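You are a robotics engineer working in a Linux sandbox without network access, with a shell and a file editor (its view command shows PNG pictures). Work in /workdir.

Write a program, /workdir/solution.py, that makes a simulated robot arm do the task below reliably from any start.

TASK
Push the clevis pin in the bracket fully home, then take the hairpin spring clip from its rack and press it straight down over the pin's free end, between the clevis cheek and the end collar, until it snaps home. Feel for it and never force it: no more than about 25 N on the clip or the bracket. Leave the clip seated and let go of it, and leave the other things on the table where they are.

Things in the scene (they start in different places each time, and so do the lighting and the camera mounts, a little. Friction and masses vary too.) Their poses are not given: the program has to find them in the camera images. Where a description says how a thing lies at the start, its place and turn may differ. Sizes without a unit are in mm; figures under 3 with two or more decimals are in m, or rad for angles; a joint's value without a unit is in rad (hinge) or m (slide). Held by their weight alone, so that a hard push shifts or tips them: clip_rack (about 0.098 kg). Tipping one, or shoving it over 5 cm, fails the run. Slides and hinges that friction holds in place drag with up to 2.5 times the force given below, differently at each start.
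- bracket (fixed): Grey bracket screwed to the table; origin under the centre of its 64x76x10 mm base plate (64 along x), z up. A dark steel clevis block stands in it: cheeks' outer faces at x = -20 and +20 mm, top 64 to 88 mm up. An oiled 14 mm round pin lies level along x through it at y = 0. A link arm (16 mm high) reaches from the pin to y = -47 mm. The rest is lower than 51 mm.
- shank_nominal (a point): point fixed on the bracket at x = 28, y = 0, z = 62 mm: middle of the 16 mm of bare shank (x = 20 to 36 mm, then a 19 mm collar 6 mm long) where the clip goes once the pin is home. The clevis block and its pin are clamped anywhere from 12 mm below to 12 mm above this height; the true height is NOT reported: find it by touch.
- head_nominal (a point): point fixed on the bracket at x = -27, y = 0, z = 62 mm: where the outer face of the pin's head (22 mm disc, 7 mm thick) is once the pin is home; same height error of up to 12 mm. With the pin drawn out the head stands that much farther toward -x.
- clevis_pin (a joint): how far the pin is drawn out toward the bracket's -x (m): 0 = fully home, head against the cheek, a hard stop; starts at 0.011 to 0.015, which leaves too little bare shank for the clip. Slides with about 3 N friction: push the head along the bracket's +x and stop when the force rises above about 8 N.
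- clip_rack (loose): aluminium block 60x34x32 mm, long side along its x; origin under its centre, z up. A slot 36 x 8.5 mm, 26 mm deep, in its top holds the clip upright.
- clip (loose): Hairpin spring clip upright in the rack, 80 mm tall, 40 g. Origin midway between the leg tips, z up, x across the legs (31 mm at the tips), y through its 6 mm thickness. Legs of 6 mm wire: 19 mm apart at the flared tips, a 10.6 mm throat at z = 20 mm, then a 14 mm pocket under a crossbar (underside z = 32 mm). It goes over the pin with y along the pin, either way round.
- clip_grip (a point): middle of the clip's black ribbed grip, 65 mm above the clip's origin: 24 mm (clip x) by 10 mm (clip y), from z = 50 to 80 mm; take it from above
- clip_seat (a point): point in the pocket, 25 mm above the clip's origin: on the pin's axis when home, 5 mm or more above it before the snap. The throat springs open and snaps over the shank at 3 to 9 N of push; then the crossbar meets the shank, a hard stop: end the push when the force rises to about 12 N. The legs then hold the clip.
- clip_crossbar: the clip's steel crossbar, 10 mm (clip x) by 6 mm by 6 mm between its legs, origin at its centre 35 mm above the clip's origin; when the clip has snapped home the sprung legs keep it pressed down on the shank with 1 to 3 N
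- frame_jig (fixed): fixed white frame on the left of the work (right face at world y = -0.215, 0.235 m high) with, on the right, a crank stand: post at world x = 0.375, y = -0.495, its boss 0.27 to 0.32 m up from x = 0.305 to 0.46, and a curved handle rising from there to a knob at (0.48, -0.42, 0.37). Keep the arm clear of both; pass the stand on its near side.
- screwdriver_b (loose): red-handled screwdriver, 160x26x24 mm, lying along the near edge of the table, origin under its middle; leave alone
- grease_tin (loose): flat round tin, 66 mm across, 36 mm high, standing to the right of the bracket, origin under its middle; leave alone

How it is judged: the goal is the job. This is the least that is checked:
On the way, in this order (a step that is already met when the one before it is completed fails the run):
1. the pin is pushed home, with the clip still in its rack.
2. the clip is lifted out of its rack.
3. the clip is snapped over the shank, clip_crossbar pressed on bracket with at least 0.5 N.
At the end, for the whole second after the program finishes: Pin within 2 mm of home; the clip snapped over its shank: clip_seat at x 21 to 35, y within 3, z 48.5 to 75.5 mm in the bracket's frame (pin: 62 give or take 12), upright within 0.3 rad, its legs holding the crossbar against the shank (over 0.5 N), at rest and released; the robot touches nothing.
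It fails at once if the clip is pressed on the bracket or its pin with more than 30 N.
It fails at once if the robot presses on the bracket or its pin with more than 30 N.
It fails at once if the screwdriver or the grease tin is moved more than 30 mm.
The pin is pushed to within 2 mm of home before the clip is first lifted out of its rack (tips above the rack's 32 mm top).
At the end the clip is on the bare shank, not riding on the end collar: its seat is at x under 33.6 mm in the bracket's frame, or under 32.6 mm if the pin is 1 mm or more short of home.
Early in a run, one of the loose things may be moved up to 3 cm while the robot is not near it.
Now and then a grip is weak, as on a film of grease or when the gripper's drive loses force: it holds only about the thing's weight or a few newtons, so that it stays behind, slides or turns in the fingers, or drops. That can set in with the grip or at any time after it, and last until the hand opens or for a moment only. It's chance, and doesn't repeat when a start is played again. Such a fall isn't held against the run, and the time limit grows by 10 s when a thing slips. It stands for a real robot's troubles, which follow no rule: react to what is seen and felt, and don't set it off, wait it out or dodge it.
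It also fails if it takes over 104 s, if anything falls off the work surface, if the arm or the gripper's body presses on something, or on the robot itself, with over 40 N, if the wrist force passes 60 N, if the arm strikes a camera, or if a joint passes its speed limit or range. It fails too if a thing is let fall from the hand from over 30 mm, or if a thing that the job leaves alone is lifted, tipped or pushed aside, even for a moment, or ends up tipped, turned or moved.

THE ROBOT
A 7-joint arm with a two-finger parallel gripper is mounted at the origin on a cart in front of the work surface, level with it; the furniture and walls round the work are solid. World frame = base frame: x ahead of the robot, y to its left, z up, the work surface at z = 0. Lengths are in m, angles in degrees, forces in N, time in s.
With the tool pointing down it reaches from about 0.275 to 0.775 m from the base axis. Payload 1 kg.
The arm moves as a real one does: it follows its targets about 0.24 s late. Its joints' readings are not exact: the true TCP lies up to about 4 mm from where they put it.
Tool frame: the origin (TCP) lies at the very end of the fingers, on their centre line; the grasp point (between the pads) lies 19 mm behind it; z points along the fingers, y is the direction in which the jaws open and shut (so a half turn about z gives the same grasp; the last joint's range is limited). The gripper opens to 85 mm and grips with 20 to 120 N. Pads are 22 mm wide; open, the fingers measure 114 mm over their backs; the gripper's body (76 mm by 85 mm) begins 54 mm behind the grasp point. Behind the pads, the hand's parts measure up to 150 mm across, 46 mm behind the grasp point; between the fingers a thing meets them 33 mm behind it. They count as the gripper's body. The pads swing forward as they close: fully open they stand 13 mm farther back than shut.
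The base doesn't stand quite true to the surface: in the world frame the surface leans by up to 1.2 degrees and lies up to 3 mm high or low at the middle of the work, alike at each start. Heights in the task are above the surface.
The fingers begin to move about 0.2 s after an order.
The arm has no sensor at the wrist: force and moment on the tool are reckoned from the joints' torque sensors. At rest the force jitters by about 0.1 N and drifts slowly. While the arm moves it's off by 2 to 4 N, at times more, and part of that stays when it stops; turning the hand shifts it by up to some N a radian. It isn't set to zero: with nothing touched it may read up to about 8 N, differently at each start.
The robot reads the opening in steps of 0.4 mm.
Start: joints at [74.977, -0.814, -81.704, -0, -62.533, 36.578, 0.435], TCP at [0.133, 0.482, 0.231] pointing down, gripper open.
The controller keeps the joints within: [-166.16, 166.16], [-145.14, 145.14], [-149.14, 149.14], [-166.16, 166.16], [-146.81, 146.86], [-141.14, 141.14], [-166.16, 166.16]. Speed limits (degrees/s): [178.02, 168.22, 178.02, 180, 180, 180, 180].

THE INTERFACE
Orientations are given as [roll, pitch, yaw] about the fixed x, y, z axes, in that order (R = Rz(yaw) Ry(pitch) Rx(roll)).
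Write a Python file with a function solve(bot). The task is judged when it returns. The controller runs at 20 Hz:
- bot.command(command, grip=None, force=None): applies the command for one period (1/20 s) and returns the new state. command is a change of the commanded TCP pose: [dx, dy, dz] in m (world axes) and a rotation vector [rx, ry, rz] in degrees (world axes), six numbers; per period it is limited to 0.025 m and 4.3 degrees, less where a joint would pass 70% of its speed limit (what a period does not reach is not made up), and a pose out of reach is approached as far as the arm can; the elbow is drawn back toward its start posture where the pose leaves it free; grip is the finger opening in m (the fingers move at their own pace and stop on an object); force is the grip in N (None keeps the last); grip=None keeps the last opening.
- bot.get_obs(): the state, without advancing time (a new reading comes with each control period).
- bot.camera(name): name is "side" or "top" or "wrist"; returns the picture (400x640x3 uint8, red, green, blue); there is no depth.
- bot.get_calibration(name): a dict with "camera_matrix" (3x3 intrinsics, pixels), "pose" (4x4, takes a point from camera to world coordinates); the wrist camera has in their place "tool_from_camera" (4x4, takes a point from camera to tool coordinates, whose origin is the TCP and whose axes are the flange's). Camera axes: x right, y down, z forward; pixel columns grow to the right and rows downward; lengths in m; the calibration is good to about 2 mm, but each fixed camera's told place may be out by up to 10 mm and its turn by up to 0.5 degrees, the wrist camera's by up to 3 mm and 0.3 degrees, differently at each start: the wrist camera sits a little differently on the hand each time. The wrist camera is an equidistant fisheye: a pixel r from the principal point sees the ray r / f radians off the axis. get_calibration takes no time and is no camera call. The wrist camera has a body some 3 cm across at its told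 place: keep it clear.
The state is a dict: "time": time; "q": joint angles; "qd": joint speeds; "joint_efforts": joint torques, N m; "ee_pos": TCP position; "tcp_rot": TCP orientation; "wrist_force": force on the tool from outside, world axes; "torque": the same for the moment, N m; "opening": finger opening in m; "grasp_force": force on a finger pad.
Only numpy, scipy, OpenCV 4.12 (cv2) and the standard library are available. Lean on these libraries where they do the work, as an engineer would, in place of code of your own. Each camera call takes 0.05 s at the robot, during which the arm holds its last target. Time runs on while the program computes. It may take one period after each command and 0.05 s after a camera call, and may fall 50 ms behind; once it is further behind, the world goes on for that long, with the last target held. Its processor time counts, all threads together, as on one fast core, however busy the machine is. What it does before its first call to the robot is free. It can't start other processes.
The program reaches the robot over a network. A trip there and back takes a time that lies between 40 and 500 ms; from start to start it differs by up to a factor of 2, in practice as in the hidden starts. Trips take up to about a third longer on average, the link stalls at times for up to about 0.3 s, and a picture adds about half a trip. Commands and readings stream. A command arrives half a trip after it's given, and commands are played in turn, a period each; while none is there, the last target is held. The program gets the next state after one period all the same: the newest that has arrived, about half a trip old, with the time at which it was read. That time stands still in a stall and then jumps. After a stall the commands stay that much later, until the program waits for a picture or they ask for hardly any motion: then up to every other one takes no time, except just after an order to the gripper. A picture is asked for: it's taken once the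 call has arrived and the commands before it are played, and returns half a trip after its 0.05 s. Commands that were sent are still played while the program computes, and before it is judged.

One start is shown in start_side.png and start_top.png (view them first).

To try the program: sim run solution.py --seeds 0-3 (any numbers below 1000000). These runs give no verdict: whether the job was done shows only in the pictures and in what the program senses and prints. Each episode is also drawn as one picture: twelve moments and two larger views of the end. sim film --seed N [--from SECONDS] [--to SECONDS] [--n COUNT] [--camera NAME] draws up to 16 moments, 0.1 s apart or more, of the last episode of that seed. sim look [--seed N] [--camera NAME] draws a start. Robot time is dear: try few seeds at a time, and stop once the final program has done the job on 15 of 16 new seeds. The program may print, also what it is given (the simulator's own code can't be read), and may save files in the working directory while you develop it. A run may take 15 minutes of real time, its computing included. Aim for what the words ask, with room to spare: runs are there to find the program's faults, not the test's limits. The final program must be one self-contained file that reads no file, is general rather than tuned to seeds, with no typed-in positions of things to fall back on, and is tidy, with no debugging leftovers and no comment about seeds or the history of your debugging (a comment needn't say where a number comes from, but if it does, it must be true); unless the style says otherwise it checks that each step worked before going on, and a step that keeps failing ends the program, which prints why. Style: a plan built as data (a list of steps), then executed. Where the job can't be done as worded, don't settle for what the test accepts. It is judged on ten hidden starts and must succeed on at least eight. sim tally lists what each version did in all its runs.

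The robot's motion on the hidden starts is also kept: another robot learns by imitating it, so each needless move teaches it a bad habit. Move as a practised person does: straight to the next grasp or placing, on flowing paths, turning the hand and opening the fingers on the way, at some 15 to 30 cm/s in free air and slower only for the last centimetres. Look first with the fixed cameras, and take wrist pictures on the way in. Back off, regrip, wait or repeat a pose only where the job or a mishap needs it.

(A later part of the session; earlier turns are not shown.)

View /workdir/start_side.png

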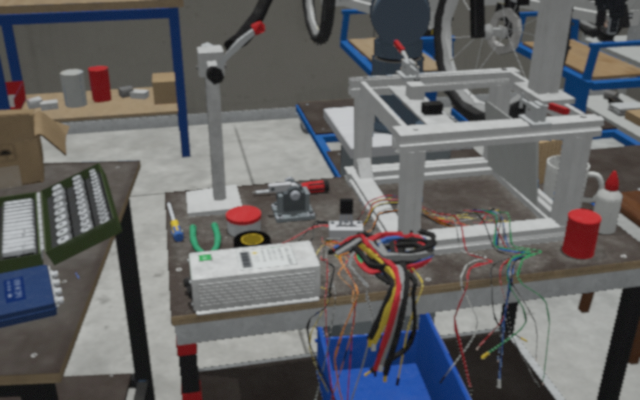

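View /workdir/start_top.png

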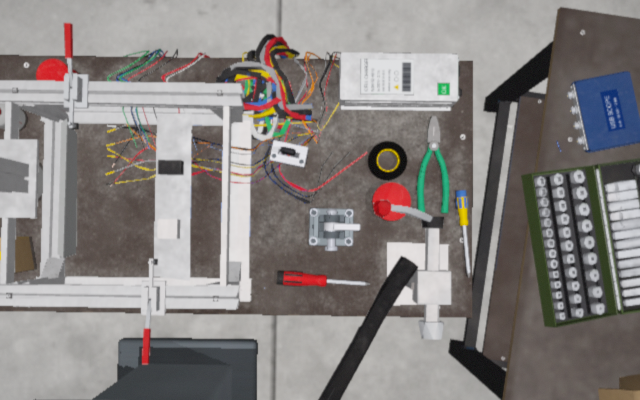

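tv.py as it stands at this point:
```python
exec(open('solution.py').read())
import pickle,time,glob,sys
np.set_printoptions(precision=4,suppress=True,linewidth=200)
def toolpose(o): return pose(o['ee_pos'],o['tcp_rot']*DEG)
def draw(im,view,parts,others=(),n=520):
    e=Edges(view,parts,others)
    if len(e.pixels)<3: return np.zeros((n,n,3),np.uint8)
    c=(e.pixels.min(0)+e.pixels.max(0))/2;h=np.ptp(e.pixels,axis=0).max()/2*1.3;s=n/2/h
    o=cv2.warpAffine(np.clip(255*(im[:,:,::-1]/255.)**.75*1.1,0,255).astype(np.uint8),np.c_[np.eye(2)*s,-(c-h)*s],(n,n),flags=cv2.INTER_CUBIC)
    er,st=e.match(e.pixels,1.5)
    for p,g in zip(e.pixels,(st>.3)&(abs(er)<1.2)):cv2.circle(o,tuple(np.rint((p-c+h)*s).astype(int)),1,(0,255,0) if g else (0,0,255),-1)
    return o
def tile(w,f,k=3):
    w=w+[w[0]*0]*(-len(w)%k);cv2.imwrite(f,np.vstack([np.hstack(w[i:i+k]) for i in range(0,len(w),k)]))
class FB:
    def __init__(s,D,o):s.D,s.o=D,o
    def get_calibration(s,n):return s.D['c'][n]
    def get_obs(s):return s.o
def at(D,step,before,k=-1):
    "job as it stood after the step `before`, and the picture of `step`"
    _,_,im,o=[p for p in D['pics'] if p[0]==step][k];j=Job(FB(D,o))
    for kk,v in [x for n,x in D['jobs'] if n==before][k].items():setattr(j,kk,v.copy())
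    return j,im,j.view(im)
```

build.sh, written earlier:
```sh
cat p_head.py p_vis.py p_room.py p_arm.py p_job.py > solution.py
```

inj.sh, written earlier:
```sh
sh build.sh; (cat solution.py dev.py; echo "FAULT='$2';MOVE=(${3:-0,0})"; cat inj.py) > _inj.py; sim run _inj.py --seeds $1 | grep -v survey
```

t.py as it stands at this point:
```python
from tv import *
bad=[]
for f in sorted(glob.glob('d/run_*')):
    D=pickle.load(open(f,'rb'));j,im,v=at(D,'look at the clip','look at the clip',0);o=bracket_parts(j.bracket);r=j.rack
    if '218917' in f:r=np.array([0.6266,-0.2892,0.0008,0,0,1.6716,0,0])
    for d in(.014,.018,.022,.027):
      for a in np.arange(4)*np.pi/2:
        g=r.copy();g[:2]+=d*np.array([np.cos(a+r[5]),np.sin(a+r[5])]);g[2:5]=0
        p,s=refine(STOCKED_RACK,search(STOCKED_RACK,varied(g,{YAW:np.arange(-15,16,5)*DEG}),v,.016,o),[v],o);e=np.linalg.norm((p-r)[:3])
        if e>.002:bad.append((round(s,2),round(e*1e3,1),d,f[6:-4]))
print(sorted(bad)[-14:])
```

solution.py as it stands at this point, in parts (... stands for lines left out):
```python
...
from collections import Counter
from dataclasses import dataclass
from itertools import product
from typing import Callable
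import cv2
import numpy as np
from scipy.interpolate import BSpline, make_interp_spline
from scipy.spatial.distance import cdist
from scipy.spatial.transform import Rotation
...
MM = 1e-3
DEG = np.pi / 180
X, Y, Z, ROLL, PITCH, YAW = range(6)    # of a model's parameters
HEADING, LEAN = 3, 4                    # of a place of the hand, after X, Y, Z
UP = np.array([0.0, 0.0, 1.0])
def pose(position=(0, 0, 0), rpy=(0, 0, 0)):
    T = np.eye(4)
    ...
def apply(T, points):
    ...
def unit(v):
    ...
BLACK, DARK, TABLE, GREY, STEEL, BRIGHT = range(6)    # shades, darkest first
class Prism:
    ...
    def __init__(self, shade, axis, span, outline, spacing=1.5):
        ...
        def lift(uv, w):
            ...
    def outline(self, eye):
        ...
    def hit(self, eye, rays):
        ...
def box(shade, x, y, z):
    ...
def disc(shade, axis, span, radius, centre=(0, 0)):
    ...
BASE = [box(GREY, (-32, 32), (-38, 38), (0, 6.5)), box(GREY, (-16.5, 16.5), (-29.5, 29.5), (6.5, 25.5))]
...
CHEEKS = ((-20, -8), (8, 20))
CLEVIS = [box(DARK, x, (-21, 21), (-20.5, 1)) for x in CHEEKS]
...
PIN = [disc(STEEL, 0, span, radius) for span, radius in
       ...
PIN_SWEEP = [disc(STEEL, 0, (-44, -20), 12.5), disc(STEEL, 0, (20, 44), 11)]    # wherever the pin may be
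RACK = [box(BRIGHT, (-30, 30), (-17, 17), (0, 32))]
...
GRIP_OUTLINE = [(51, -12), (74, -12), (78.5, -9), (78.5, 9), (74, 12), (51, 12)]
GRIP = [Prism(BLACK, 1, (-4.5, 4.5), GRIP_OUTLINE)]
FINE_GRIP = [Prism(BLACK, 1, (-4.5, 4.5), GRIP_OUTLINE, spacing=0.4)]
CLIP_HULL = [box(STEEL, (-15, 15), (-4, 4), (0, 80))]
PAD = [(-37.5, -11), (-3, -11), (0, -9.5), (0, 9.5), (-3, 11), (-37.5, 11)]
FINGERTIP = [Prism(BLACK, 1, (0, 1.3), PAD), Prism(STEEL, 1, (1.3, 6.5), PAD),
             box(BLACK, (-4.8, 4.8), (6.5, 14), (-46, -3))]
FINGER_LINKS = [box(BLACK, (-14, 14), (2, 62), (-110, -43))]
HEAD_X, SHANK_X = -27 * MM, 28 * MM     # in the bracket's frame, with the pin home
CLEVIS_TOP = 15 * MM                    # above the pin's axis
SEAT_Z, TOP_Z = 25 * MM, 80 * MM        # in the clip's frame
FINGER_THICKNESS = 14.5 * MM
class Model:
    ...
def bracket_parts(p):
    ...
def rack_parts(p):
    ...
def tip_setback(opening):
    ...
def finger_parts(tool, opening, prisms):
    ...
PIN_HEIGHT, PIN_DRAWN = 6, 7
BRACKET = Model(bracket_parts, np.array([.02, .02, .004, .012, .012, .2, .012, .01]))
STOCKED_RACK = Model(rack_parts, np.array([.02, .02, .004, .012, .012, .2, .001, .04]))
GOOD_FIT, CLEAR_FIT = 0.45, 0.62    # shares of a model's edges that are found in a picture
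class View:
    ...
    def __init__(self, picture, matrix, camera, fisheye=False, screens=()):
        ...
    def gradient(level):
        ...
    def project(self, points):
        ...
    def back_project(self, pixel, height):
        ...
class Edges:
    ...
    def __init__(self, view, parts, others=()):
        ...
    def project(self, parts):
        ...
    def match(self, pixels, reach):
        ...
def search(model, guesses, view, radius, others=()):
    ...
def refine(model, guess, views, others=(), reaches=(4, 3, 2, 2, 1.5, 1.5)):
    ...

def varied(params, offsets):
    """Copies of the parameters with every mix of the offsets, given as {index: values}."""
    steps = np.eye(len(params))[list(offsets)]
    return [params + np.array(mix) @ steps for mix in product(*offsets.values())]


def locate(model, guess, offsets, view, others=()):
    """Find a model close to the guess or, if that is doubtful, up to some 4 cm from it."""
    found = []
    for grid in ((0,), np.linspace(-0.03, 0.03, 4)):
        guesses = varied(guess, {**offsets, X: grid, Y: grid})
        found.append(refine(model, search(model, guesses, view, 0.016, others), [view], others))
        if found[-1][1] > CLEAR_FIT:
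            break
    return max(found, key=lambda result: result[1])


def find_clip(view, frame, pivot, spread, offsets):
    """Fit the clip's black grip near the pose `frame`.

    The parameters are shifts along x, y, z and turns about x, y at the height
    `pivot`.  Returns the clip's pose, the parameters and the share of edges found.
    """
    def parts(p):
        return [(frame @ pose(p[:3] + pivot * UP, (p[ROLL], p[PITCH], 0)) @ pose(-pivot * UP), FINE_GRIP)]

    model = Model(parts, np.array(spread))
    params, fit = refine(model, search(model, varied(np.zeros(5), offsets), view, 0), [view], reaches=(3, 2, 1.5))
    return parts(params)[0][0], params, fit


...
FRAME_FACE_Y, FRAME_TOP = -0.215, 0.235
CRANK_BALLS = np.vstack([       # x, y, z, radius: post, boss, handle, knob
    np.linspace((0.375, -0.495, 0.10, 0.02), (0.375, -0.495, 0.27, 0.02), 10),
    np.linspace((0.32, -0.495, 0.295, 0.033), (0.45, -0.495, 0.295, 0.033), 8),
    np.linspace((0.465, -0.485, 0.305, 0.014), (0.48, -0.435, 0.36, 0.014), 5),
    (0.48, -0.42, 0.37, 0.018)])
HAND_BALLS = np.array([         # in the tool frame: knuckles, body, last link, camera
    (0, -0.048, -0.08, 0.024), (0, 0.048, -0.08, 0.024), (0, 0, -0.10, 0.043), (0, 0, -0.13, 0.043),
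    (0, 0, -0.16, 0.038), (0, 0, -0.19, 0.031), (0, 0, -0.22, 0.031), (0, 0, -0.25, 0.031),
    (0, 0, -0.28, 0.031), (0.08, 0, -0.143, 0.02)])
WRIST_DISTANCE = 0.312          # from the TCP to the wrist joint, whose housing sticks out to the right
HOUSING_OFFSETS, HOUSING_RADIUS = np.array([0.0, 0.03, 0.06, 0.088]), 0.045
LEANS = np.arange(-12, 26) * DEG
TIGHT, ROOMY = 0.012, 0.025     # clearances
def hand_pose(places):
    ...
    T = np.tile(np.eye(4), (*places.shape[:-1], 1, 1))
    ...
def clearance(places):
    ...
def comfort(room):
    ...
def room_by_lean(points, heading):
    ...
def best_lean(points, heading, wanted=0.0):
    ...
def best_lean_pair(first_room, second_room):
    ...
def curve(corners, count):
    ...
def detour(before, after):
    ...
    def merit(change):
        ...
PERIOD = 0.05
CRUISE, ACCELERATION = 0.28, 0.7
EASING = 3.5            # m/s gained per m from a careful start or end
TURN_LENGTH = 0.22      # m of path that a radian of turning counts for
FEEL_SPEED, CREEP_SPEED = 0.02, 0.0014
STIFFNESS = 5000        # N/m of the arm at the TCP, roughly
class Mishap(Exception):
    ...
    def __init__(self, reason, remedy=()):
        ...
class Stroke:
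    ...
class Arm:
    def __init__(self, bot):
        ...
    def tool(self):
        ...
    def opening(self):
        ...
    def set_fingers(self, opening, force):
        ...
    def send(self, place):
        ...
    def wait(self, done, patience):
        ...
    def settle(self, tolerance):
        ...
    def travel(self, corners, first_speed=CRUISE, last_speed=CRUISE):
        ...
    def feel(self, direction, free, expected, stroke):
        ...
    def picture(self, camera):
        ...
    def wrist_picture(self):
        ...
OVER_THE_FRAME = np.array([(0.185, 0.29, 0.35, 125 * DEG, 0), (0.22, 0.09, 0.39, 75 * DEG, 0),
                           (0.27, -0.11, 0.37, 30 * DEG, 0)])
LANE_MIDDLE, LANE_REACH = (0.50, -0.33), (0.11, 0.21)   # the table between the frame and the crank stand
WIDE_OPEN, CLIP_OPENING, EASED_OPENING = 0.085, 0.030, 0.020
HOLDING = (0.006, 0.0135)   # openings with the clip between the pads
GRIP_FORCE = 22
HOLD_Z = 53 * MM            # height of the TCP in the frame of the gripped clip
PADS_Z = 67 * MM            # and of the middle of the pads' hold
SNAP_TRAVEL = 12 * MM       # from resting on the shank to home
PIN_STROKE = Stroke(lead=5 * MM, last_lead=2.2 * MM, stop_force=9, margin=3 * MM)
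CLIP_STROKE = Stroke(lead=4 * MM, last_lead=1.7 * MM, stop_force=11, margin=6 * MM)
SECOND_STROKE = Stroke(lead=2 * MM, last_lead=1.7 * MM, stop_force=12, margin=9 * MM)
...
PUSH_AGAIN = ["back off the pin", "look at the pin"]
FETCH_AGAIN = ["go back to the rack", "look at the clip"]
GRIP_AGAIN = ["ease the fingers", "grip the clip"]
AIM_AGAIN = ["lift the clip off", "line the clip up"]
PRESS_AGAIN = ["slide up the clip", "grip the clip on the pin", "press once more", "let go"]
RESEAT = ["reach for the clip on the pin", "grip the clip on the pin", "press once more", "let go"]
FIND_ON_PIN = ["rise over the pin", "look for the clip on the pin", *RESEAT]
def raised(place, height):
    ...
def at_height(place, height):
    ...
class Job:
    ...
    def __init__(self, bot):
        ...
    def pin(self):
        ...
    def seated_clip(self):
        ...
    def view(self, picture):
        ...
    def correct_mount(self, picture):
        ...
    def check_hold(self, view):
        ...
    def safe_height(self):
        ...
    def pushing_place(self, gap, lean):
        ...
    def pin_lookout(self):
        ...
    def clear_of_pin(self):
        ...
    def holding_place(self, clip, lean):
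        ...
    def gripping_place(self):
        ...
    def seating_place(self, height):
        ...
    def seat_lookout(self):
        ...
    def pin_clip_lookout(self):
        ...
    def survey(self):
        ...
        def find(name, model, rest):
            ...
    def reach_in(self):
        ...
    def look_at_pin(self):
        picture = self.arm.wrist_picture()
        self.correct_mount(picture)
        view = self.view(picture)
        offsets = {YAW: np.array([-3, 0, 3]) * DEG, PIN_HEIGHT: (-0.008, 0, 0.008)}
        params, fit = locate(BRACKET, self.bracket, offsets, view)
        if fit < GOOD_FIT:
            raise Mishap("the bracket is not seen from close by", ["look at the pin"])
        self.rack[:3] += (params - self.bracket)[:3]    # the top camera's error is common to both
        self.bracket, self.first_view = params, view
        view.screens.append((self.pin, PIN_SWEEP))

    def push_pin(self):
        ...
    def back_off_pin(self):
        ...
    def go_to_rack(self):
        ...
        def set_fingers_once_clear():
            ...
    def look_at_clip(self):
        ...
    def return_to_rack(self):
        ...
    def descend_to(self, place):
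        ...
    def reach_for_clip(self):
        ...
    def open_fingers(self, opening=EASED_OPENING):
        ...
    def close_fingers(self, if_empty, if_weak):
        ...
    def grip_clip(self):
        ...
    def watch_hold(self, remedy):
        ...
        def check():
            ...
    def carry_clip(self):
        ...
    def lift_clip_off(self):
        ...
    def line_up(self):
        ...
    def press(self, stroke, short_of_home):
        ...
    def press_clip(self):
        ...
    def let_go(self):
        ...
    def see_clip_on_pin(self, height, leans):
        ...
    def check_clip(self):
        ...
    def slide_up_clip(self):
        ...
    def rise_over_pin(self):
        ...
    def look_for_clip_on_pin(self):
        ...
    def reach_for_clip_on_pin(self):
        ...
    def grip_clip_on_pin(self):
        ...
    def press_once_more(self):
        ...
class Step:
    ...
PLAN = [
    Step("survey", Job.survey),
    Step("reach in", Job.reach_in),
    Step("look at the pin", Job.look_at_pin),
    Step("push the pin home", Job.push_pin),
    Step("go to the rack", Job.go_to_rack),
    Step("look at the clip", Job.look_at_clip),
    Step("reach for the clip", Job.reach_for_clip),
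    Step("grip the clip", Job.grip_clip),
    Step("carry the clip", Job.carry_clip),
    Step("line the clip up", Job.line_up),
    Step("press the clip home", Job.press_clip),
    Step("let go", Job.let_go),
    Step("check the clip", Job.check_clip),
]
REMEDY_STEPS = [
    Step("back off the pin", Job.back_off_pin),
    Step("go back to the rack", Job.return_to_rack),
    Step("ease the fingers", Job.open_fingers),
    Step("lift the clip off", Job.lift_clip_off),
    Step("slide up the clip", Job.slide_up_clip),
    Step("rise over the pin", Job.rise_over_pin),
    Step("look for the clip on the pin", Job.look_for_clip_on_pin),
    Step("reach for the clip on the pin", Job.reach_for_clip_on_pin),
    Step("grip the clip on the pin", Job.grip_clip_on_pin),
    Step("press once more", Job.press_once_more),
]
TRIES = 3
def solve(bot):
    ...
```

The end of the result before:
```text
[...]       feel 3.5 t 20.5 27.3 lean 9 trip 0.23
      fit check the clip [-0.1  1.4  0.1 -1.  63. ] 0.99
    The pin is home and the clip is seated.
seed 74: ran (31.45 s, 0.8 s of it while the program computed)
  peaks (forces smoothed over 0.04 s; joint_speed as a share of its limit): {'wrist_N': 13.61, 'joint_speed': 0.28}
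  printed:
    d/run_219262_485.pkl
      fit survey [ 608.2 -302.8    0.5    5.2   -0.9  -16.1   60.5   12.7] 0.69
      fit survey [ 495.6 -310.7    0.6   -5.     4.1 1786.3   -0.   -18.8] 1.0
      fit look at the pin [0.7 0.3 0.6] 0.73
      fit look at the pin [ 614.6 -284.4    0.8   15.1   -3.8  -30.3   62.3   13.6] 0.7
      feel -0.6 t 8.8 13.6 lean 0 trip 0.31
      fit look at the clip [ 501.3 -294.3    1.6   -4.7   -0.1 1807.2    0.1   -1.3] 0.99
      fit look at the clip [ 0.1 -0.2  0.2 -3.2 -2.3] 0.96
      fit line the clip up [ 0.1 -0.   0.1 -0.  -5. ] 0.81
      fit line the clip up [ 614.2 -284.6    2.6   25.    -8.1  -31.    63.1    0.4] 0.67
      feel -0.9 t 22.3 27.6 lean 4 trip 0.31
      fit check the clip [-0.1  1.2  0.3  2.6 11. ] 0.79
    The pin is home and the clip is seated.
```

```bash
cd /workdir; python3 - <<'E'
s=open('p_vis.py').read()
a=s.index('def locate');b=s.index('def find_clip')
s=s[:a]+'''def locate(model, guess, offsets, view, others=()):
    """Find a model close to the guess or, if that is doubtful, up to some 4 cm from it."""
    def attempt(centre, grid):
        guesses = varied(np.r_[centre, guess[2:]], {**offsets, X: grid, Y: grid})
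        return refine(model, search(model, guesses, view, 0.016, others), [view], others)

    params, fit = attempt(guess[:2], (0,))
    if np.linalg.norm(params[:2] - guess[:2]) > 0.008:      # the search may have stopped at its own border
        params, fit = attempt(params[:2], (0,))
    if fit > CLEAR_FIT:
        return params, fit
    return max((params, fit), attempt(guess[:2], np.linspace(-0.03, 0.03, 4)), key=lambda result: result[1])


'''+s[b:]
open('p_vis.py','w').write(s)
s=open('p_job.py').read()
s=s.replace("np.array([-3, 0, 3]) * DEG, PIN","np.arange(-8, 9, 4) * DEG, PIN")
open('p_job.py','w').write(s)
E
sh build.sh; sed -i 's/p,s=refine(STOCKED_RACK,search(.*,\[v\],o);e=/p,s=locate(STOCKED_RACK,g,{YAW:np.arange(-15,16,5)*DEG},v,o);e=/; s/(.014,.018,.022,.027)/(.018,.022,.027,.031)/' t.py; python3 t.py; cat solution.py
```

```text
[]
"""Push a clevis pin home and secure it with a hairpin clip.

The parts are found by fitting the outlines of solid models to the pictures:
roughly in the top camera, then closely in the wrist camera.  Both pushes end
by feel.  The job itself is the list PLAN at the end of the file.
"""
from collections import Counter
from dataclasses import dataclass
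from itertools import product
from typing import Callable

import cv2
import numpy as np
from scipy.interpolate import BSpline, make_interp_spline
from scipy.spatial.distance import cdist
from scipy.spatial.transform import Rotation

cv2.setNumThreads(1)

MM = 1e-3
DEG = np.pi / 180
X, Y, Z, ROLL, PITCH, YAW = range(6)    # of a model's parameters
HEADING, LEAN = 3, 4                    # of a place of the hand, after X, Y, Z
UP = np.array([0.0, 0.0, 1.0])


def pose(position=(0, 0, 0), rpy=(0, 0, 0)):
    T = np.eye(4)
    T[:3, :3] = Rotation.from_euler("xyz", rpy).as_matrix()
    T[:3, 3] = position
    return T


def apply(T, points):
    return np.asarray(points, float) @ T[:3, :3].T + T[:3, 3]


def unit(v):
    return v / np.linalg.norm(v, axis=-1, keepdims=True)


# ---------------------------------------------------------------- solid models

BLACK, DARK, TABLE, GREY, STEEL, BRIGHT = range(6)    # shades, darkest first


class Prism:
    """A convex outline extruded along an axis; given in mm, kept in m.

    The outline runs counter-clockwise in the two axes that follow `axis`.
    """

    def __init__(self, shade, axis, span, outline, spacing=1.5):
        a = np.array(outline, float) * MM
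        b = np.roll(a, -1, axis=0)
        lo, hi = np.array(span) * MM
        n = len(a)

        def lift(uv, w):
            return np.roll(np.column_stack([np.full(len(uv), w), uv]), axis, axis=1)

        sides = lift(unit((b - a)[:, ::-1] * [1, -1]), 0.0)
        self.shade = shade
        self.normals = np.vstack([sides, -np.eye(3)[axis], np.eye(3)[axis]])
        self.offsets = np.r_[np.sum(sides * lift(a, 0.0), axis=1), -lo, hi]
        starts = np.vstack([lift(a, lo), lift(a, hi), lift(a, lo)])
        ends = np.vstack([lift(b, lo), lift(b, hi), lift(a, hi)])
        side = np.arange(n)
        faces = np.column_stack([np.tile(side, 3), np.r_[[n] * n, [n + 1] * n, np.roll(side, 1)]])
        counts = np.maximum(1, np.linalg.norm(ends - starts, axis=1) // (spacing * MM)).astype(int)
        along = np.concatenate([(np.arange(c) + 0.5) / c for c in counts])[:, None]
        edge = np.repeat(np.arange(3 * n), counts)
        self.points = starts[edge] + along * (ends - starts)[edge]
        self.tangents = unit(ends - starts)[edge]
        self.faces = faces[edge]
        self.centre = starts.mean(axis=0) + np.eye(3)[axis] * (hi - lo) / 6

    def outline(self, eye):
        """Points of the outline seen from `eye`, and the outward normal at each."""
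        front = self.normals @ eye > self.offsets
        rim = front[self.faces[:, 0]] != front[self.faces[:, 1]]
        points = self.points[rim]
        out = unit(np.cross(points - eye, self.tangents[rim]))
        return points, out * np.sign(np.sum(out * (points - self.centre), axis=1))[:, None]

    def hit(self, eye, rays):
        """Distance from `eye` to the prism along each ray; inf for a miss."""
        slope = self.normals @ rays.T + 1e-12
        t = (self.offsets - self.normals @ eye)[:, None] / slope
        enter = np.where(slope < 0, t, 0.0).max(axis=0)
        leave = np.where(slope > 0, t, np.inf).min(axis=0)
        return np.where(enter < leave, enter, np.inf)


def box(shade, x, y, z):
    return Prism(shade, 2, z, [(x[0], y[0]), (x[1], y[0]), (x[1], y[1]), (x[0], y[1])])


def disc(shade, axis, span, radius, centre=(0, 0)):
    angle = np.arange(20) * np.pi / 10
    return Prism(shade, axis, span, centre + radius * np.column_stack([np.cos(angle), np.sin(angle)]))


BASE = [box(GREY, (-32, 32), (-38, 38), (0, 6.5)), box(GREY, (-16.5, 16.5), (-29.5, 29.5), (6.5, 25.5))]
BASE += [box(GREY, (-16.5, 16.5), y, (25.5, 47.5)) for y in ((-29.5, -22.5), (22.5, 29.5))]
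BASE += [disc(DARK, 2, (9, 11.5), 4.2, (x, y)) for x in (-24, 24) for y in (-30, 30)]
CHEEKS = ((-20, -8), (8, 20))
CLEVIS = [box(DARK, x, (-21, 21), (-20.5, 1)) for x in CHEEKS]
CLEVIS += [disc(DARK, 0, x, 13.3) for x in CHEEKS]
CLEVIS += [box(DARK, (-20, 20), (-21, 21), (-35.5, -20.5)), disc(BRIGHT, 0, (-6.4, 6.4), 13),
           Prism(BRIGHT, 0, (-5.5, 5.5), [(-46.5, 3), (0, -0.5), (0, 11.5), (-46.5, 15)])]
PIN = [disc(STEEL, 0, span, radius) for span, radius in
       (((-27, -26), 10), ((-26, -20), 11), ((-20, 36), 7), ((36, 39.5), 9.5), ((39.5, 42), 6.5))]
PIN_SWEEP = [disc(STEEL, 0, (-44, -20), 12.5), disc(STEEL, 0, (20, 44), 11)]    # wherever the pin may be
RACK = [box(BRIGHT, (-30, 30), (-17, 17), (0, 32))]
RACK += [disc(DARK, 2, (32, 32.5), 3.5, (x, 8.5)) for x in (-24, 24)]
GRIP_OUTLINE = [(51, -12), (74, -12), (78.5, -9), (78.5, 9), (74, 12), (51, 12)]
GRIP = [Prism(BLACK, 1, (-4.5, 4.5), GRIP_OUTLINE)]
FINE_GRIP = [Prism(BLACK, 1, (-4.5, 4.5), GRIP_OUTLINE, spacing=0.4)]
CLIP_HULL = [box(STEEL, (-15, 15), (-4, 4), (0, 80))]
PAD = [(-37.5, -11), (-3, -11), (0, -9.5), (0, 9.5), (-3, 11), (-37.5, 11)]
FINGERTIP = [Prism(BLACK, 1, (0, 1.3), PAD), Prism(STEEL, 1, (1.3, 6.5), PAD),
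             box(BLACK, (-4.8, 4.8), (6.5, 14), (-46, -3))]
FINGER_LINKS = [box(BLACK, (-14, 14), (2, 62), (-110, -43))]

HEAD_X, SHANK_X = -27 * MM, 28 * MM     # in the bracket's frame, with the pin home
CLEVIS_TOP = 15 * MM                    # above the pin's axis
SEAT_Z, TOP_Z = 25 * MM, 80 * MM        # in the clip's frame
FINGER_THICKNESS = 14.5 * MM


@dataclass
class Model:
    """A thing to be found: `parts(params)` lists its rigid parts as (pose, prisms)."""
    parts: Callable
    spread: np.ndarray      # how far each parameter may be from its first guess


def bracket_parts(p):
    """p: x, y, z, roll, pitch, yaw, height of the pin, how far the pin is drawn out."""
    base = pose(p[:3], p[3:6])
    return [(base, BASE), (base @ pose((0, 0, p[6])), CLEVIS), (base @ pose((-p[7], 0, p[6])), PIN)]


def rack_parts(p):
    """p: x, y, z, roll, pitch, yaw, the clip's shift along its slot and its lean across it."""
    rack = pose(p[:3], p[3:6])
    return [(rack, RACK), (rack @ pose((p[6], 0, 6 * MM), (p[7], 0, 0)), GRIP)]


def tip_setback(opening):
    """How far behind the TCP the fingers end: they swing back as they open."""
    return 57.2 * MM - np.sqrt((57.5 * MM) ** 2 - (opening / 2 - 5.7 * MM) ** 2)


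def finger_parts(tool, opening, prisms):
    return [(tool @ pose(rpy=(0, 0, turn)) @ pose((0, opening / 2, -tip_setback(opening))), prisms)
            for turn in (0, np.pi)]


PIN_HEIGHT, PIN_DRAWN = 6, 7
BRACKET = Model(bracket_parts, np.array([.02, .02, .004, .012, .012, .2, .012, .01]))
STOCKED_RACK = Model(rack_parts, np.array([.02, .02, .004, .012, .012, .2, .001, .04]))


# ---------------------------------------------------------------------- vision

GOOD_FIT, CLEAR_FIT = 0.45, 0.62    # shares of a model's edges that are found in a picture


class View:
    """A picture, its camera, and the parts that may hide things in it."""

    def __init__(self, picture, matrix, camera, fisheye=False, screens=()):
        self.focal, self.centre = matrix[0, 0], matrix[:2, 2]
        self.camera, self.fisheye, self.screens = camera, fisheye, list(screens)
        self.eye = camera[:3, 3]
        # Blue parts the grey metal best from the brown table; the logarithm evens out shadows.
        self.level = cv2.GaussianBlur(np.log(picture[:, :, 2].astype(np.float32) + 15), (0, 0), 0.7)
        self.slope = self.gradient(self.level)

    @staticmethod
    def gradient(level):
        return cv2.merge([cv2.Sobel(level, cv2.CV_32F, 1 - k, k, scale=0.125) for k in (0, 1)])

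    def project(self, points):
        q = (points - self.eye) @ self.camera[:3, :3]
        r = np.hypot(q[..., 0], q[..., 1]) + 1e-12
        scale = np.arctan2(r, q[..., 2]) / r if self.fisheye else 1 / q[..., 2]
        return self.centre + self.focal * q[..., :2] * scale[..., None]

    def back_project(self, pixel, height):
        """The point at a given height that is seen at a pixel."""
        v = (pixel - self.centre) / self.focal
        r = np.linalg.norm(v)
        ray = self.camera[:3, :3] @ (np.r_[v * np.sinc(r / np.pi), np.cos(r)] if self.fisheye else np.r_[v, 1])
        return self.eye + ray * (height - self.eye[2]) / ray[2]


class Edges:
    """The visible borders between shades on a model, as seen in one view."""

    def __init__(self, view, parts, others=()):
        self.view = view
        scene = [(T, prism) for T, prisms in [*parts, *others, *view.screens] for prism in prisms]
        inverses = [np.linalg.inv(T) for T, _ in scene]
        eyes = [apply(inverse, view.eye) for inverse in inverses]
        group = np.array([k for k, (_, prisms) in enumerate(parts) for _ in prisms])
        rims = [prism.outline(eye) for (_, prism), eye in zip(scene[:len(group)], eyes)]
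        owner = np.repeat(np.arange(len(rims)), [len(points) for points, _ in rims])
        world = np.vstack([apply(T, points) for (T, _), (points, _) in zip(scene, rims)])
        out = np.vstack([normals @ T[:3, :3].T for (T, _), (_, normals) in zip(scene, rims)])

        rays = unit(np.vstack([world - 0.4 * MM * out, world + 0.8 * MM * out]) - view.eye)
        depth = np.array([prism.hit(eye, rays @ T[:3, :3]) for (T, prism), eye in zip(scene, eyes)])
        nearest = np.where(np.isfinite(depth.min(axis=0)), depth.argmin(axis=0), -1)
        inside, outside = np.split(nearest, 2)
        shades = np.array([prism.shade for _, prism in scene] + [TABLE])
        contrast = shades[outside] - shades[inside]
        first_screen = len(scene) - sum(len(prisms) for _, prisms in view.screens)
        pixels = view.project(world)
        framed = np.all((pixels > 2) & (pixels < np.array(view.level.shape[::-1]) - 3), axis=1)
        keep = (inside == owner) & (outside < first_screen) & (contrast != 0) & framed

        self.group = group[owner][keep]
        self.local = np.vstack([points for points, _ in rims])[keep]
        self.points, self.pixels = world[keep], pixels[keep]
        brighter = (out * np.sign(contrast)[:, None])[keep]
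        self.normals = unit(view.project(world[keep] + 0.1 * MM * brighter) - self.pixels)

    def project(self, parts):
        T = np.array([T for T, _ in parts])[self.group]
        return self.view.project(np.einsum("nij,nj->ni", T[:, :3, :3], self.local) + T[:, :3, 3])

    def match(self, pixels, reach):
        """For each point: the distance along its normal to the picture's edge, and that edge's weight."""
        steps = np.arange(-reach - 0.5, reach + 0.6, 0.5)
        probes = (pixels[:, None] + steps[:, None] * self.normals[:, None]).astype(np.float32)
        rise = np.sum(cv2.remap(self.view.slope, probes, None, cv2.INTER_LINEAR) * self.normals[:, None], axis=2)
        before, at, after = rise[:, :-2], rise[:, 1:-1], rise[:, 2:]
        strength = np.where((at >= before) & (at > after) & (at > 0.015), at / np.hypot(at, 0.05), 0.0)
        best = np.arange(len(pixels)), np.argmax(strength * np.exp(-(steps[1:-1] / reach) ** 2), axis=1)
        shift = (before - after)[best] / np.minimum((before - 2 * at + after)[best], -1e-6) / 4
        return steps[1:-1][best[1]] + np.clip(shift, -0.25, 0.25), strength[best]


def search(model, guesses, view, radius, others=()):
    """Slide each guess up to `radius` (m; x and y of the picture) and return the best match."""
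    blurred = View.gradient(cv2.GaussianBlur(view.level, (0, 0), 0.9))
    unit_slope = blurred / np.sqrt(np.sum(blurred ** 2, axis=2, keepdims=True) + 0.04 ** 2)
    best_score, best = -np.inf, guesses[0]
    for guess in guesses:
        edges = Edges(view, model.parts(guess), others)
        if len(edges.pixels) < 30:
            continue
        middle = edges.points.mean(axis=0)
        reach = np.ceil(np.multiply(radius, (1, 1)) * view.focal / np.linalg.norm(middle - view.eye)).astype(int)
        pixels = np.rint(edges.pixels).astype(int)
        corner = pixels.min(axis=0)
        size = np.ptp(pixels, axis=0) + 1
        template = np.zeros((size[1], size[0], 2), np.float32)
        np.add.at(template, tuple((pixels - corner).T[::-1]), edges.normals)
        crop = np.c_[np.eye(2), reach - corner].astype(float)
        window = cv2.warpAffine(unit_slope, crop, tuple(size + 2 * reach), flags=cv2.INTER_NEAREST)
        _, score, _, at = cv2.minMaxLoc(cv2.matchTemplate(window, template, cv2.TM_CCORR) / len(pixels))
        if score > best_score:
            best_score, best = score, guess.copy()
            best[:3] += view.back_project(view.project(middle) + at - reach, middle[2]) - middle
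    return best


def refine(model, guess, views, others=(), reaches=(4, 3, 2, 2, 1.5, 1.5)):
    """Fit the model's edges to the views; return its parameters and the share of edges found in the last."""
    params = guess.copy()
    for k, reach in enumerate(reaches):
        parts = model.parts(params)
        if k % 3 == 0:
            edge_sets = [Edges(view, parts, others) for view in views]
            if min(len(edges.pixels) for edges in edge_sets) < 20:
                return params, 0.0
        nudged = [model.parts(params + 1e-3 * step) for step in np.diag(model.spread)]
        rows, targets = [np.eye(len(params))], [(guess - params) / model.spread]
        for edges in edge_sets:
            pixels = edges.project(parts)
            error, strength = edges.match(pixels, reach)
            slopes = [np.sum((edges.project(p) - pixels) * edges.normals, axis=1) / 1e-3 for p in nudged]
            weight = 0.5 * strength / np.sqrt(1 + (2 * error / reach) ** 2)
            rows.append(np.column_stack(slopes) * weight[:, None])
            targets.append(error * weight)
        params += np.linalg.lstsq(np.vstack(rows), np.concatenate(targets), rcond=None)[0] * model.spread
    return params, float(np.mean((strength > 0.3) & (np.abs(error) < 1.2)))


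def varied(params, offsets):
    """Copies of the parameters with every mix of the offsets, given as {index: values}."""
    steps = np.eye(len(params))[list(offsets)]
    return [params + np.array(mix) @ steps for mix in product(*offsets.values())]


def locate(model, guess, offsets, view, others=()):
    """Find a model close to the guess or, if that is doubtful, up to some 4 cm from it."""
    def attempt(centre, grid):
        guesses = varied(np.r_[centre, guess[2:]], {**offsets, X: grid, Y: grid})
        return refine(model, search(model, guesses, view, 0.016, others), [view], others)

    params, fit = attempt(guess[:2], (0,))
    if np.linalg.norm(params[:2] - guess[:2]) > 0.008:      # the search may have stopped at its own border
        params, fit = attempt(params[:2], (0,))
    if fit > CLEAR_FIT:
        return params, fit
    return max((params, fit), attempt(guess[:2], np.linspace(-0.03, 0.03, 4)), key=lambda result: result[1])
< truncated lines 313-636 >
... and (abs(change[Z]) > 4 * MM or abs(change[PITCH]) > 0.14):
            print("The clip has shifted in the fingers; allowing for it.")
            self.held = np.linalg.inv(tool) @ clip

    # Places

    @property
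    def safe_height(self):
        """A height of the TCP at which the empty fingers pass over the bracket and the clip."""
        return max(self.pin[2, 3] + CLEVIS_TOP, self.rack[Z] + 6 * MM + TOP_Z) + 0.035

    def pushing_place(self, gap, lean):
        """Where the pushing finger stands `gap` short of the home position of the pin's head."""
        if self.push_opening:
            x, depth = HEAD_X + self.push_opening / 2, 7 * MM + tip_setback(self.push_opening)
        else:
            x, depth = HEAD_X - FINGER_THICKNESS, 13 * MM
        tip = apply(self.pin, (x - gap, -depth * np.sin(lean), -depth * np.cos(lean)))
        return np.r_[tip, self.bracket[YAW], lean]

    def pin_lookout(self):
        point = apply(self.pin, (-0.04 if self.push_opening else -0.06, 0, 0.065))
        heading = self.bracket[YAW]
        wanted = best_lean([self.pushing_place(gap, 0)[:3] for gap in (0, 0.02)], heading)
        return np.r_[point, heading, best_lean([point], heading, wanted)]

    def clear_of_pin(self):
        return raised(self.arm.place - np.r_[4 * MM * self.pin[:3, 0], 0, 0], 0.005)

    def holding_place(self, clip, lean):
        heading = np.arctan(clip[1, 1] / clip[0, 1])    # jaws on the flat sides of the grip
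        along = hand_pose([0, 0, 0, heading, lean])[:3, 2]
        return np.r_[apply(clip, PADS_Z * UP) + (PADS_Z - HOLD_Z) * along, heading, lean]

    def gripping_place(self):
        """Where to take the clip, with a lean that also leaves room for seating it."""
        place = self.holding_place(self.clip, 0)
        seat = apply(self.pin, (SHANK_X, 0, HOLD_Z - SEAT_Z))
        lean, seat_lean = best_lean_pair(room_by_lean([place[:3], place[:3] + 0.04 * UP], place[HEADING]),
                                         room_by_lean([seat, seat + 0.045 * UP], self.bracket[YAW]))
        self.seat_tilt = lean - seat_lean
        return self.holding_place(self.clip, lean)

    def seating_place(self, height):
        """Where the hand holds the clip `height` short of home."""
        tool = self.seated_clip @ pose(height * UP) @ np.linalg.inv(self.held)
        return np.r_[tool[:3, 3], self.bracket[YAW], np.arcsin(tool[2, 0])]

    def seat_lookout(self):
        return self.seating_place(SEAT_Z + CLEVIS_TOP + 0.012)

    def pin_clip_lookout(self):
        """Above the seated clip, clear of it."""
        return raised(self.seating_place(0), 0.055)

    # Actions on the pin

    def survey(self):
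        began = self.arm.state["time"]
        view = View(self.arm.picture("top"), self.top["camera_matrix"], self.top["pose"])
        self.arm.trip = np.clip(self.arm.state["time"] - began - PERIOD, 0.04, 0.5)

        def find(name, model, rest):
            nominal = np.r_[LANE_MIDDLE, 0, 0, 0, rest]
            guess = search(model, varied(nominal, {YAW: np.arange(-36, 37, 9) * DEG}), view, LANE_REACH)
            params, fit = refine(model, guess, [view], reaches=(2, 1.5, 1.5))
            if fit < 0.3:
                raise Mishap(f"the {name} is not seen from above", ["survey"])
            nominal[[X, Y, YAW]] = params[[X, Y, YAW]]
            return nominal

        self.bracket = find("bracket", BRACKET, (0, 0.062, 0.013))
        self.rack = find("rack", STOCKED_RACK, (np.pi / 2, 0, 0))

    def reach_in(self):
        # With the rack behind the pin's head there is more room for one open finger than for two shut ones.
        behind = apply(np.linalg.inv(self.pin), self.rack[:3])[X] < 0
        self.push_opening = WIDE_OPEN if behind else 0.0
        self.arm.set_fingers(self.push_opening, 40)
        lookout = self.pin_lookout()
        gate = np.array([np.clip(lookout[X] - 0.04, 0.31, 0.40), -0.275, 0.31, 0, 0])
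        self.arm.travel(detour([*OVER_THE_FRAME, gate], [lookout]))

    def look_at_pin(self):
        picture = self.arm.wrist_picture()
        self.correct_mount(picture)
        view = self.view(picture)
        offsets = {YAW: np.arange(-8, 9, 4) * DEG, PIN_HEIGHT: (-0.008, 0, 0.008)}
        params, fit = locate(BRACKET, self.bracket, offsets, view)
        if fit < GOOD_FIT:
            raise Mishap("the bracket is not seen from close by", ["look at the pin"])
        self.rack[:3] += (params - self.bracket)[:3]    # the top camera's error is common to both
        self.bracket, self.first_view = params, view
        view.screens.append((self.pin, PIN_SWEEP))

    def push_pin(self):
        gap = max(self.bracket[PIN_DRAWN], 0.0) + 5 * MM
        lean = best_lean([self.pushing_place(g, 0)[:3] for g in (0, gap)], self.bracket[YAW], self.arm.place[LEAN])
        start = self.pushing_place(gap, lean)
        self.arm.travel([at_height(start, self.arm.place[Z] - 0.005), raised(start, 0.04), start], last_speed=0.06)
        self.arm.settle(4 * MM)
        error = self.arm.feel(self.pin[:3, 0], 3 * MM, gap, PIN_STROKE)
        if error is None or error < -PIN_STROKE.margin:
            raise Mishap("the pin's stop is not felt where it should be", PUSH_AGAIN)
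        self.bracket[PIN_DRAWN] = 0.0

    def back_off_pin(self):
        clear = self.clear_of_pin()
        self.arm.travel([clear, raised(clear, 0.06), self.pin_lookout()], first_speed=0.05)

    # Actions on the clip

    def go_to_rack(self):
        self.clip = rack_parts(self.rack)[1][0]
        lookout = at_height(self.gripping_place(), self.safe_height)
        clear = self.clear_of_pin()
        top = at_height(clear, self.safe_height + 0.015)
        corners = detour([clear, (clear + top) / 2, top], [lookout])

        def set_fingers_once_clear():
            if self.arm.place[Z] > self.pin[2, 3] + 0.04:
                self.arm.set_fingers(CLIP_OPENING, GRIP_FORCE)

        self.arm.watch = set_fingers_once_clear
        self.arm.travel(corners, first_speed=0.05)

    def look_at_clip(self):
        view = self.view(self.arm.wrist_picture())
        offsets = {YAW: np.arange(-15, 16, 5) * DEG}
        params, fit = locate(STOCKED_RACK, self.rack, offsets, view, bracket_parts(self.bracket))
        if fit < GOOD_FIT:
            raise Mishap("the rack is not seen from close by", FETCH_AGAIN)
        self.rack, self.clip = params, rack_parts(params)[1][0]
        spread, leans = (.001, .0005, .001, .03, .03), np.arange(-0.12, 0.13, 0.04)
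        if find_clip(view, self.clip, 0, spread, {X: (0,)})[2] < CLEAR_FIT:
            clip, _, fit = find_clip(view, self.clip, 0, spread, {ROLL: leans, PITCH: leans})
            if fit < CLEAR_FIT:
                aside = np.linalg.norm((self.gripping_place() - self.arm.place)[:2]) > 0.008
                raise Mishap("the clip is not seen in its rack", FETCH_AGAIN if aside else ())
            self.clip = clip

    def return_to_rack(self):
        self.arm.set_fingers(CLIP_OPENING, GRIP_FORCE)
        if self.arm.opening > HOLDING[0]:
            self.open_fingers(CLIP_OPENING)
        lookout = at_height(self.gripping_place(), self.safe_height)
        self.arm.travel([at_height(self.arm.place, max(self.arm.place[Z], self.safe_height)), lookout])

    def descend_to(self, place):
        height = self.arm.place[Z] - place[Z]
        self.arm.travel([raised(place, 0.95 * height), raised(place, 0.6 * height), place], last_speed=0.06)
        self.arm.settle(4 * MM)

    def reach_for_clip(self):
        self.descend_to(self.gripping_place())

    def open_fingers(self, opening=EASED_OPENING):
        self.arm.set_fingers(opening, GRIP_FORCE)
        if not self.arm.wait(lambda: self.arm.opening > HOLDING[1], 2.0):
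            raise Mishap("the fingers do not open")

    def close_fingers(self, if_empty, if_weak):
        arm = self.arm
        arm.set_fingers(0.0, GRIP_FORCE)
        firm = arm.wait(lambda: arm.state["grasp_force"] > 0.5 * GRIP_FORCE and arm.opening < HOLDING[1], 1.8)
        if arm.opening < HOLDING[0]:
            raise Mishap("the fingers closed on nothing", if_empty)
        if not firm:
            raise Mishap("the grip is not firm", if_weak)
        # The jaws centre and square the clip; only its place and turn along the pads are left open.
        held = np.linalg.inv(arm.tool) @ self.clip
        self.held = pose(held[:3, 3] * (1, 0, 1), (np.pi, -np.arctan2(held[0, 2], -held[2, 2]), 0))

    def grip_clip(self):
        self.close_fingers(FETCH_AGAIN, GRIP_AGAIN)

    def watch_hold(self, remedy):
        """Break off the step as soon as the fingers close on nothing."""
        def check():
            if self.arm.opening < HOLDING[0]:
                raise Mishap("the clip has slipped out of the fingers", remedy)

        self.arm.watch = check
        check()

    def carry_clip(self):
        self.watch_hold(FETCH_AGAIN)
        lookout = self.seat_lookout()
        top = at_height(self.arm.place, max(self.arm.place[Z] + 0.095, lookout[Z] + 0.01))
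        self.arm.travel(detour([raised(self.arm.place, 0.05), top], [lookout]), first_speed=0.008)
        self.last_view = self.view(self.arm.wrist_picture())

    def lift_clip_off(self):
        self.watch_hold(FIND_ON_PIN)
        self.arm.travel([self.seat_lookout()], first_speed=0.008)
        self.last_view = self.view(self.arm.wrist_picture())

    def line_up(self):
        self.watch_hold(FIND_ON_PIN)
        view = self.last_view
        self.check_hold(view)
        view.screens.append((self.arm.tool @ self.held, CLIP_HULL))
        params, fit = refine(BRACKET, self.bracket, [self.first_view, view])
        if fit < GOOD_FIT:
            raise Mishap("the bracket is not seen under the clip", AIM_AGAIN)
        if params[PIN_DRAWN] > 2.5 * MM:
            raise Mishap("the pin is not home")
        self.bracket = params
        self.arm.travel([self.seating_place(SEAT_Z + 0.018), self.seating_place(SEAT_Z)], last_speed=0.025)

    def press(self, stroke, short_of_home):
        self.watch_hold(FIND_ON_PIN)
        way = self.seating_place(short_of_home)[:3] - self.arm.place[:3]
        distance = np.linalg.norm(way)
        error = self.arm.feel(unit(way), distance - 0.016, distance, stroke)
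        if error is None:
            raise Mishap("the clip slides in the fingers", PRESS_AGAIN)
        if error < -stroke.margin:
            raise Mishap("the clip is stopped short of home", AIM_AGAIN)

    def press_clip(self):
        self.press(CLIP_STROKE, 0.0)

    def let_go(self):
        self.open_fingers(CLIP_OPENING)
        self.arm.travel([self.pin_clip_lookout()], first_speed=0.06)

    def see_clip_on_pin(self, height, leans):
        """Find the clip standing about `height` short of home; return how it differs from that pose."""
        view = self.view(self.arm.wrist_picture())
        offsets = {Y: np.arange(-4, 5, 2) * MM, ROLL: leans, PITCH: np.arange(-0.45, 0.46, 0.075)}
        self.clip, change, fit = find_clip(view, self.seated_clip @ pose(height * UP), SEAT_Z - height,
                                           (.0005, .002, .002, .03, .05), offsets)
        if fit < CLEAR_FIT:
            raise Mishap("the clip is not seen on the shank")
        return change

    def check_clip(self):
        change = self.see_clip_on_pin(0.0, (0,))
        if abs(change[PITCH] + self.seat_tilt) > max(0.15, abs(self.seat_tilt) + 0.08):
            raise Mishap("the clip leans on the shank", RESEAT)

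    # Actions on a clip that stands loose on the pin

    def slide_up_clip(self):
        """Open just enough for a fresh grip, so that the pads still keep the clip from falling."""
        self.open_fingers()
        self.clip = self.seated_clip @ pose(SNAP_TRAVEL * UP)
        self.arm.travel([self.holding_place(self.clip, self.arm.place[LEAN])])
        self.arm.settle(2 * MM)

    def rise_over_pin(self):
        self.arm.set_fingers(CLIP_OPENING, GRIP_FORCE)
        self.arm.travel([self.pin_clip_lookout()])

    def look_for_clip_on_pin(self):
        self.see_clip_on_pin(SNAP_TRAVEL, (-0.2, -0.1, 0, 0.1, 0.2))

    def reach_for_clip_on_pin(self):
        place = self.holding_place(self.clip, 0)
        towards_left = np.arcsin(self.clip[:3, 2] @ self.pin[:3, 1])
        wanted = self.seating_place(0)[LEAN] + self.seat_tilt + towards_left
        self.descend_to(self.holding_place(self.clip, best_lean([place[:3]], place[HEADING], wanted)))

    def grip_clip_on_pin(self):
        """Grip the clip and stand it upright by turning it about the pin."""
        self.arm.resting_force = self.arm.state["wrist_force"]
        self.close_fingers(FIND_ON_PIN, PRESS_AGAIN)
        height = (np.linalg.inv(self.pin) @ self.clip @ pose(SEAT_Z * UP))[2, 3]
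        self.arm.travel([self.seating_place(height)], first_speed=0.01, last_speed=0.01)

    def press_once_more(self):
        """The clip may be anywhere from resting on the shank to home already."""
        self.press(SECOND_STROKE, 0.4 * SNAP_TRAVEL)


# -------------------------------------------------------------------- the plan

@dataclass
class Step:
    name: str
    action: Callable


PLAN = [
    Step("survey", Job.survey),
    Step("reach in", Job.reach_in),
    Step("look at the pin", Job.look_at_pin),
    Step("push the pin home", Job.push_pin),
    Step("go to the rack", Job.go_to_rack),
    Step("look at the clip", Job.look_at_clip),
    Step("reach for the clip", Job.reach_for_clip),
    Step("grip the clip", Job.grip_clip),
    Step("carry the clip", Job.carry_clip),
    Step("line the clip up", Job.line_up),
    Step("press the clip home", Job.press_clip),
    Step("let go", Job.let_go),
    Step("check the clip", Job.check_clip),
]
REMEDY_STEPS = [
    Step("back off the pin", Job.back_off_pin),
    Step("go back to the rack", Job.return_to_rack),
    Step("ease the fingers", Job.open_fingers),
    Step("lift the clip off", Job.lift_clip_off),
    Step("slide up the clip", Job.slide_up_clip),
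    Step("rise over the pin", Job.rise_over_pin),
    Step("look for the clip on the pin", Job.look_for_clip_on_pin),
    Step("reach for the clip on the pin", Job.reach_for_clip_on_pin),
    Step("grip the clip on the pin", Job.grip_clip_on_pin),
    Step("press once more", Job.press_once_more),
]
TRIES = 3


def solve(bot):
    job = Job(bot)
    by_name = {step.name: step for step in PLAN + REMEDY_STEPS}
    todo, failures = list(PLAN), Counter()
    while todo:
        step = todo.pop(0)
        job.arm.watch = None
        try:
            step.action(job)
        except Mishap as mishap:
            failures[step.name] += 1
            if not mishap.remedy or failures[step.name] >= TRIES:
                print(f"Stopped at '{step.name}': {mishap}.")
                return
            print(f"At '{step.name}': {mishap}; trying again.")
            *first, resume = [by_name[name] for name in mishap.remedy]
            todo = first + PLAN[PLAN.index(resume):]
    print("The pin is home and the clip is seated.")
```

```bash
cd /workdir; sed -i 's/# Blue parts the grey metal best from the brown table; the logarithm evens out shadows./# In blue the grey metal stands out from the brown table; the logarithm evens out shadows./' p_vis.py
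cat >> inj.py <<'E'
def around(name,fn):
    st=[s for s in PLAN if s.name==name][0];f=st.action
    def g(j):
        if name in S['used']:return f(j)
        S['used'].add(name);print('INJECT at',name);fn(j,f)
    st.action=g
if 'shift' in FAULT:
    def fn(j,f):j.clip=j.clip@pose((0,0,.010));f(j)
    around('reach for the clip',fn)
if 'tilt' in FAULT:
    def fn(j,f):
        t=j.seat_tilt;j.seat_tilt+=.24;j.arm.travel([j.seating_place(0)],first_speed=.02,last_speed=.02);j.arm.settle(.002);f(j);j.seat_tilt=t
    around('let go',fn)
if 'false' in FAULT:
    def fn(j,f):f(j);raise Mishap('fake',PUSH_AGAIN)
    around('push the pin home',fn)
    def fn(j,f):f(j);raise Mishap('fake',AIM_AGAIN)
    around('press the clip home',fn)
E
sh inj.sh 63 "shift false"; sh inj.sh 47 "tilt moved" -0.02,-0.02
cat > free.py <<'E'
from tv import *
import os
for f in sorted(glob.glob('d/run_*'),key=os.path.getmtime)[-int(sys.argv[1]):]:
    D=pickle.load(open(f,'rb'));N=np.array([l[0] for l in D['log']]);F=np.array([l[3]['wrist_force'] for l in D['log']]);F=np.linalg.norm(F-np.median(F[100:],axis=0),axis=1)
    print(f[6:-4],{str(n)[:14]:round(float(F[N==n][(14 if n in('go to the rack','let go') else 0):].max(initial=0))) for n in dict.fromkeys(N)})
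E
python3 free.py 2
```

```text
seed 63: ran (57.46 s, 1.95 s of it while the program computed)
  peaks (forces smoothed over 0.04 s; joint_speed as a share of its limit): {'wrist_N': 15.94, 'joint_speed': 0.28}
  printed:
    d/run_219540_947.pkl
      fit look at the pin [-1.4 -1.4 -0.1] 0.82
      fit look at the pin [ 431.3 -360.2   -2.1    9.3    1.8 -314.8   57.8   13.9] 0.79
      fit look at the pin [ 431.3 -360.2   -2.1    9.1    1.5 -314.7   57.7   13.9] 0.78
    INJECT at push the pin home
      feel -0.5 t 9.0 12.8 lean 6 trip 0.38
    At 'push the pin home': fake; trying again.
      fit look at the pin [ 0.2 -0.  -0. ] 0.77
      fit look at the pin [ 431.3 -359.9   -1.1   13.1    0.8 -314.1   57.8   -0.9] 0.75
      feel -0.3 t 16.3 18.7 lean 1 trip 0.38
      fit look at the clip [ 511.6 -273.9    2.4   -2.7   -2.2 1434.3    0.1   -4.4] 0.97
      fit look at the clip [ 0.1 -0.   0.3 -0.6 -2. ] 0.94
    INJECT at reach for the clip
      fit line the clip up [ 0.5  0.  -8.8  0.1 -9. ] 0.92
    The clip has shifted in the fingers; allowing for it.
      fit line the clip up [ 430.  -360.9    2.1   18.8   -6.7 -318.7   58.4    0.2] 0.83
    INJECT at press the clip home
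      feel -0.9 t 27.1 32.7 lean 9 trip 0.38
    At 'press the clip home': fake; trying again.
      fit line the clip up [  0.4   0.    1.1   0.  200.4] 0.99
    The clip has shifted in the fingers; allowing for it.
      fit line the clip up [ 430.4 -360.6    1.7   19.8  -10.1 -320.5   58.5    0.2] 0.83
      feel None t 35.8 50.9 lean 20 trip 0.38
    At 'press the clip home': the clip slides in the fingers; trying again.
    At 'grip the clip on the pin': the fingers closed on nothing; trying again.
      fit look for the clip on the pin [ -0.2  -4.1  -0.6 154.1 225.7] 0.57
    Stopped at 'look for the clip on the pin': the clip is not seen on the shank.
seed 63 drawn, picture: /workdir/pics/film_28_63.png
1 run
seed 47: ran (47.4 s, 1.5 s of it while the program computed)
  peaks (forces smoothed over 0.04 s; joint_speed as a share of its limit): {'wrist_N': 22.62, 'joint_speed': 0.28}
  printed:
    d/run_219629_203.pkl
      fit look at the pin [ 0.4 -0.3  0.6] 0.75
      fit look at the pin [ 563.1 -291.6    2.5    9.8   -0.7   -3.3   63.9   14.2] 0.85
      fit look at the pin [ 563.1 -291.6    2.5   10.    -0.6   -3.5   63.8   14.2] 0.84
      feel 0.1 t 8.7 12.1 lean 5 trip 0.41
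      fit look at the clip [ 478.2 -394.7    0.3   -1.2    0.3 1882.7    0.3  -27.4] 0.45
      fit look at the clip [ 498.5 -387.2   -1.2   -8.6   -2.1 1921.7    0.2  -25.3] 0.76
      fit look at the clip [ 0.  -0.3  0.1  8.5  8.6] 0.95
      fit line the clip up [-0.2 -0.   0.3  0.  -0.5] 0.89
      fit line the clip up [ 563.3 -291.1    2.1   17.8   -7.2   -2.3   65.8    0.2] 0.87
      feel -0.7 t 21.2 26.6 lean 9 trip 0.41
    INJECT at let go
      fit check the clip [ -0.    0.3   0.7  -4.2 275. ] 0.9
    At 'check the clip': the clip leans on the shank; trying again.
      feel None t 33.8 41.2 lean 17 trip 0.41
    At 'press once more': the clip slides in the fingers; trying again.
    At 'grip the clip on the pin': the fingers closed on nothing; trying again.
      fit look for the clip on the pin [ -0.   -3.3  -0.3 173.  455.1] 0.56
    Stopped at 'look for the clip on the pin': the clip is not seen on the shank.
seed 47 drawn, picture: /workdir/pics/film_29_47.png
1 run
219540_947 {'reach in': 4, 'look at the pi': 4, 'push the pin h': 11, 'back off the p': 11, 'go to the rack': 9, 'look at the cl': 4, 'reach for the ': 5, 'grip the clip': 3, 'carry the clip': 4, 'line the clip ': 5, 'press the clip': 14, 'lift the clip ': 16, 'slide up the c': 7, 'grip the clip ': 2, 'rise over the ': 1, 'look for the c': 3}
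219629_203 {'reach in': 4, 'look at the pi': 2, 'push the pin h': 10, 'go to the rack': 5, 'look at the cl': 3, 'reach for the ': 3, 'grip the clip': 2, 'carry the clip': 4, 'line the clip ': 2, 'press the clip': 20, 'let go': 3, 'check the clip': 4, 'grip the clip ': 24, 'press once mor': 20, 'slide up the c': 3, 'rise over the ': 1, 'look for the c': 4}
```

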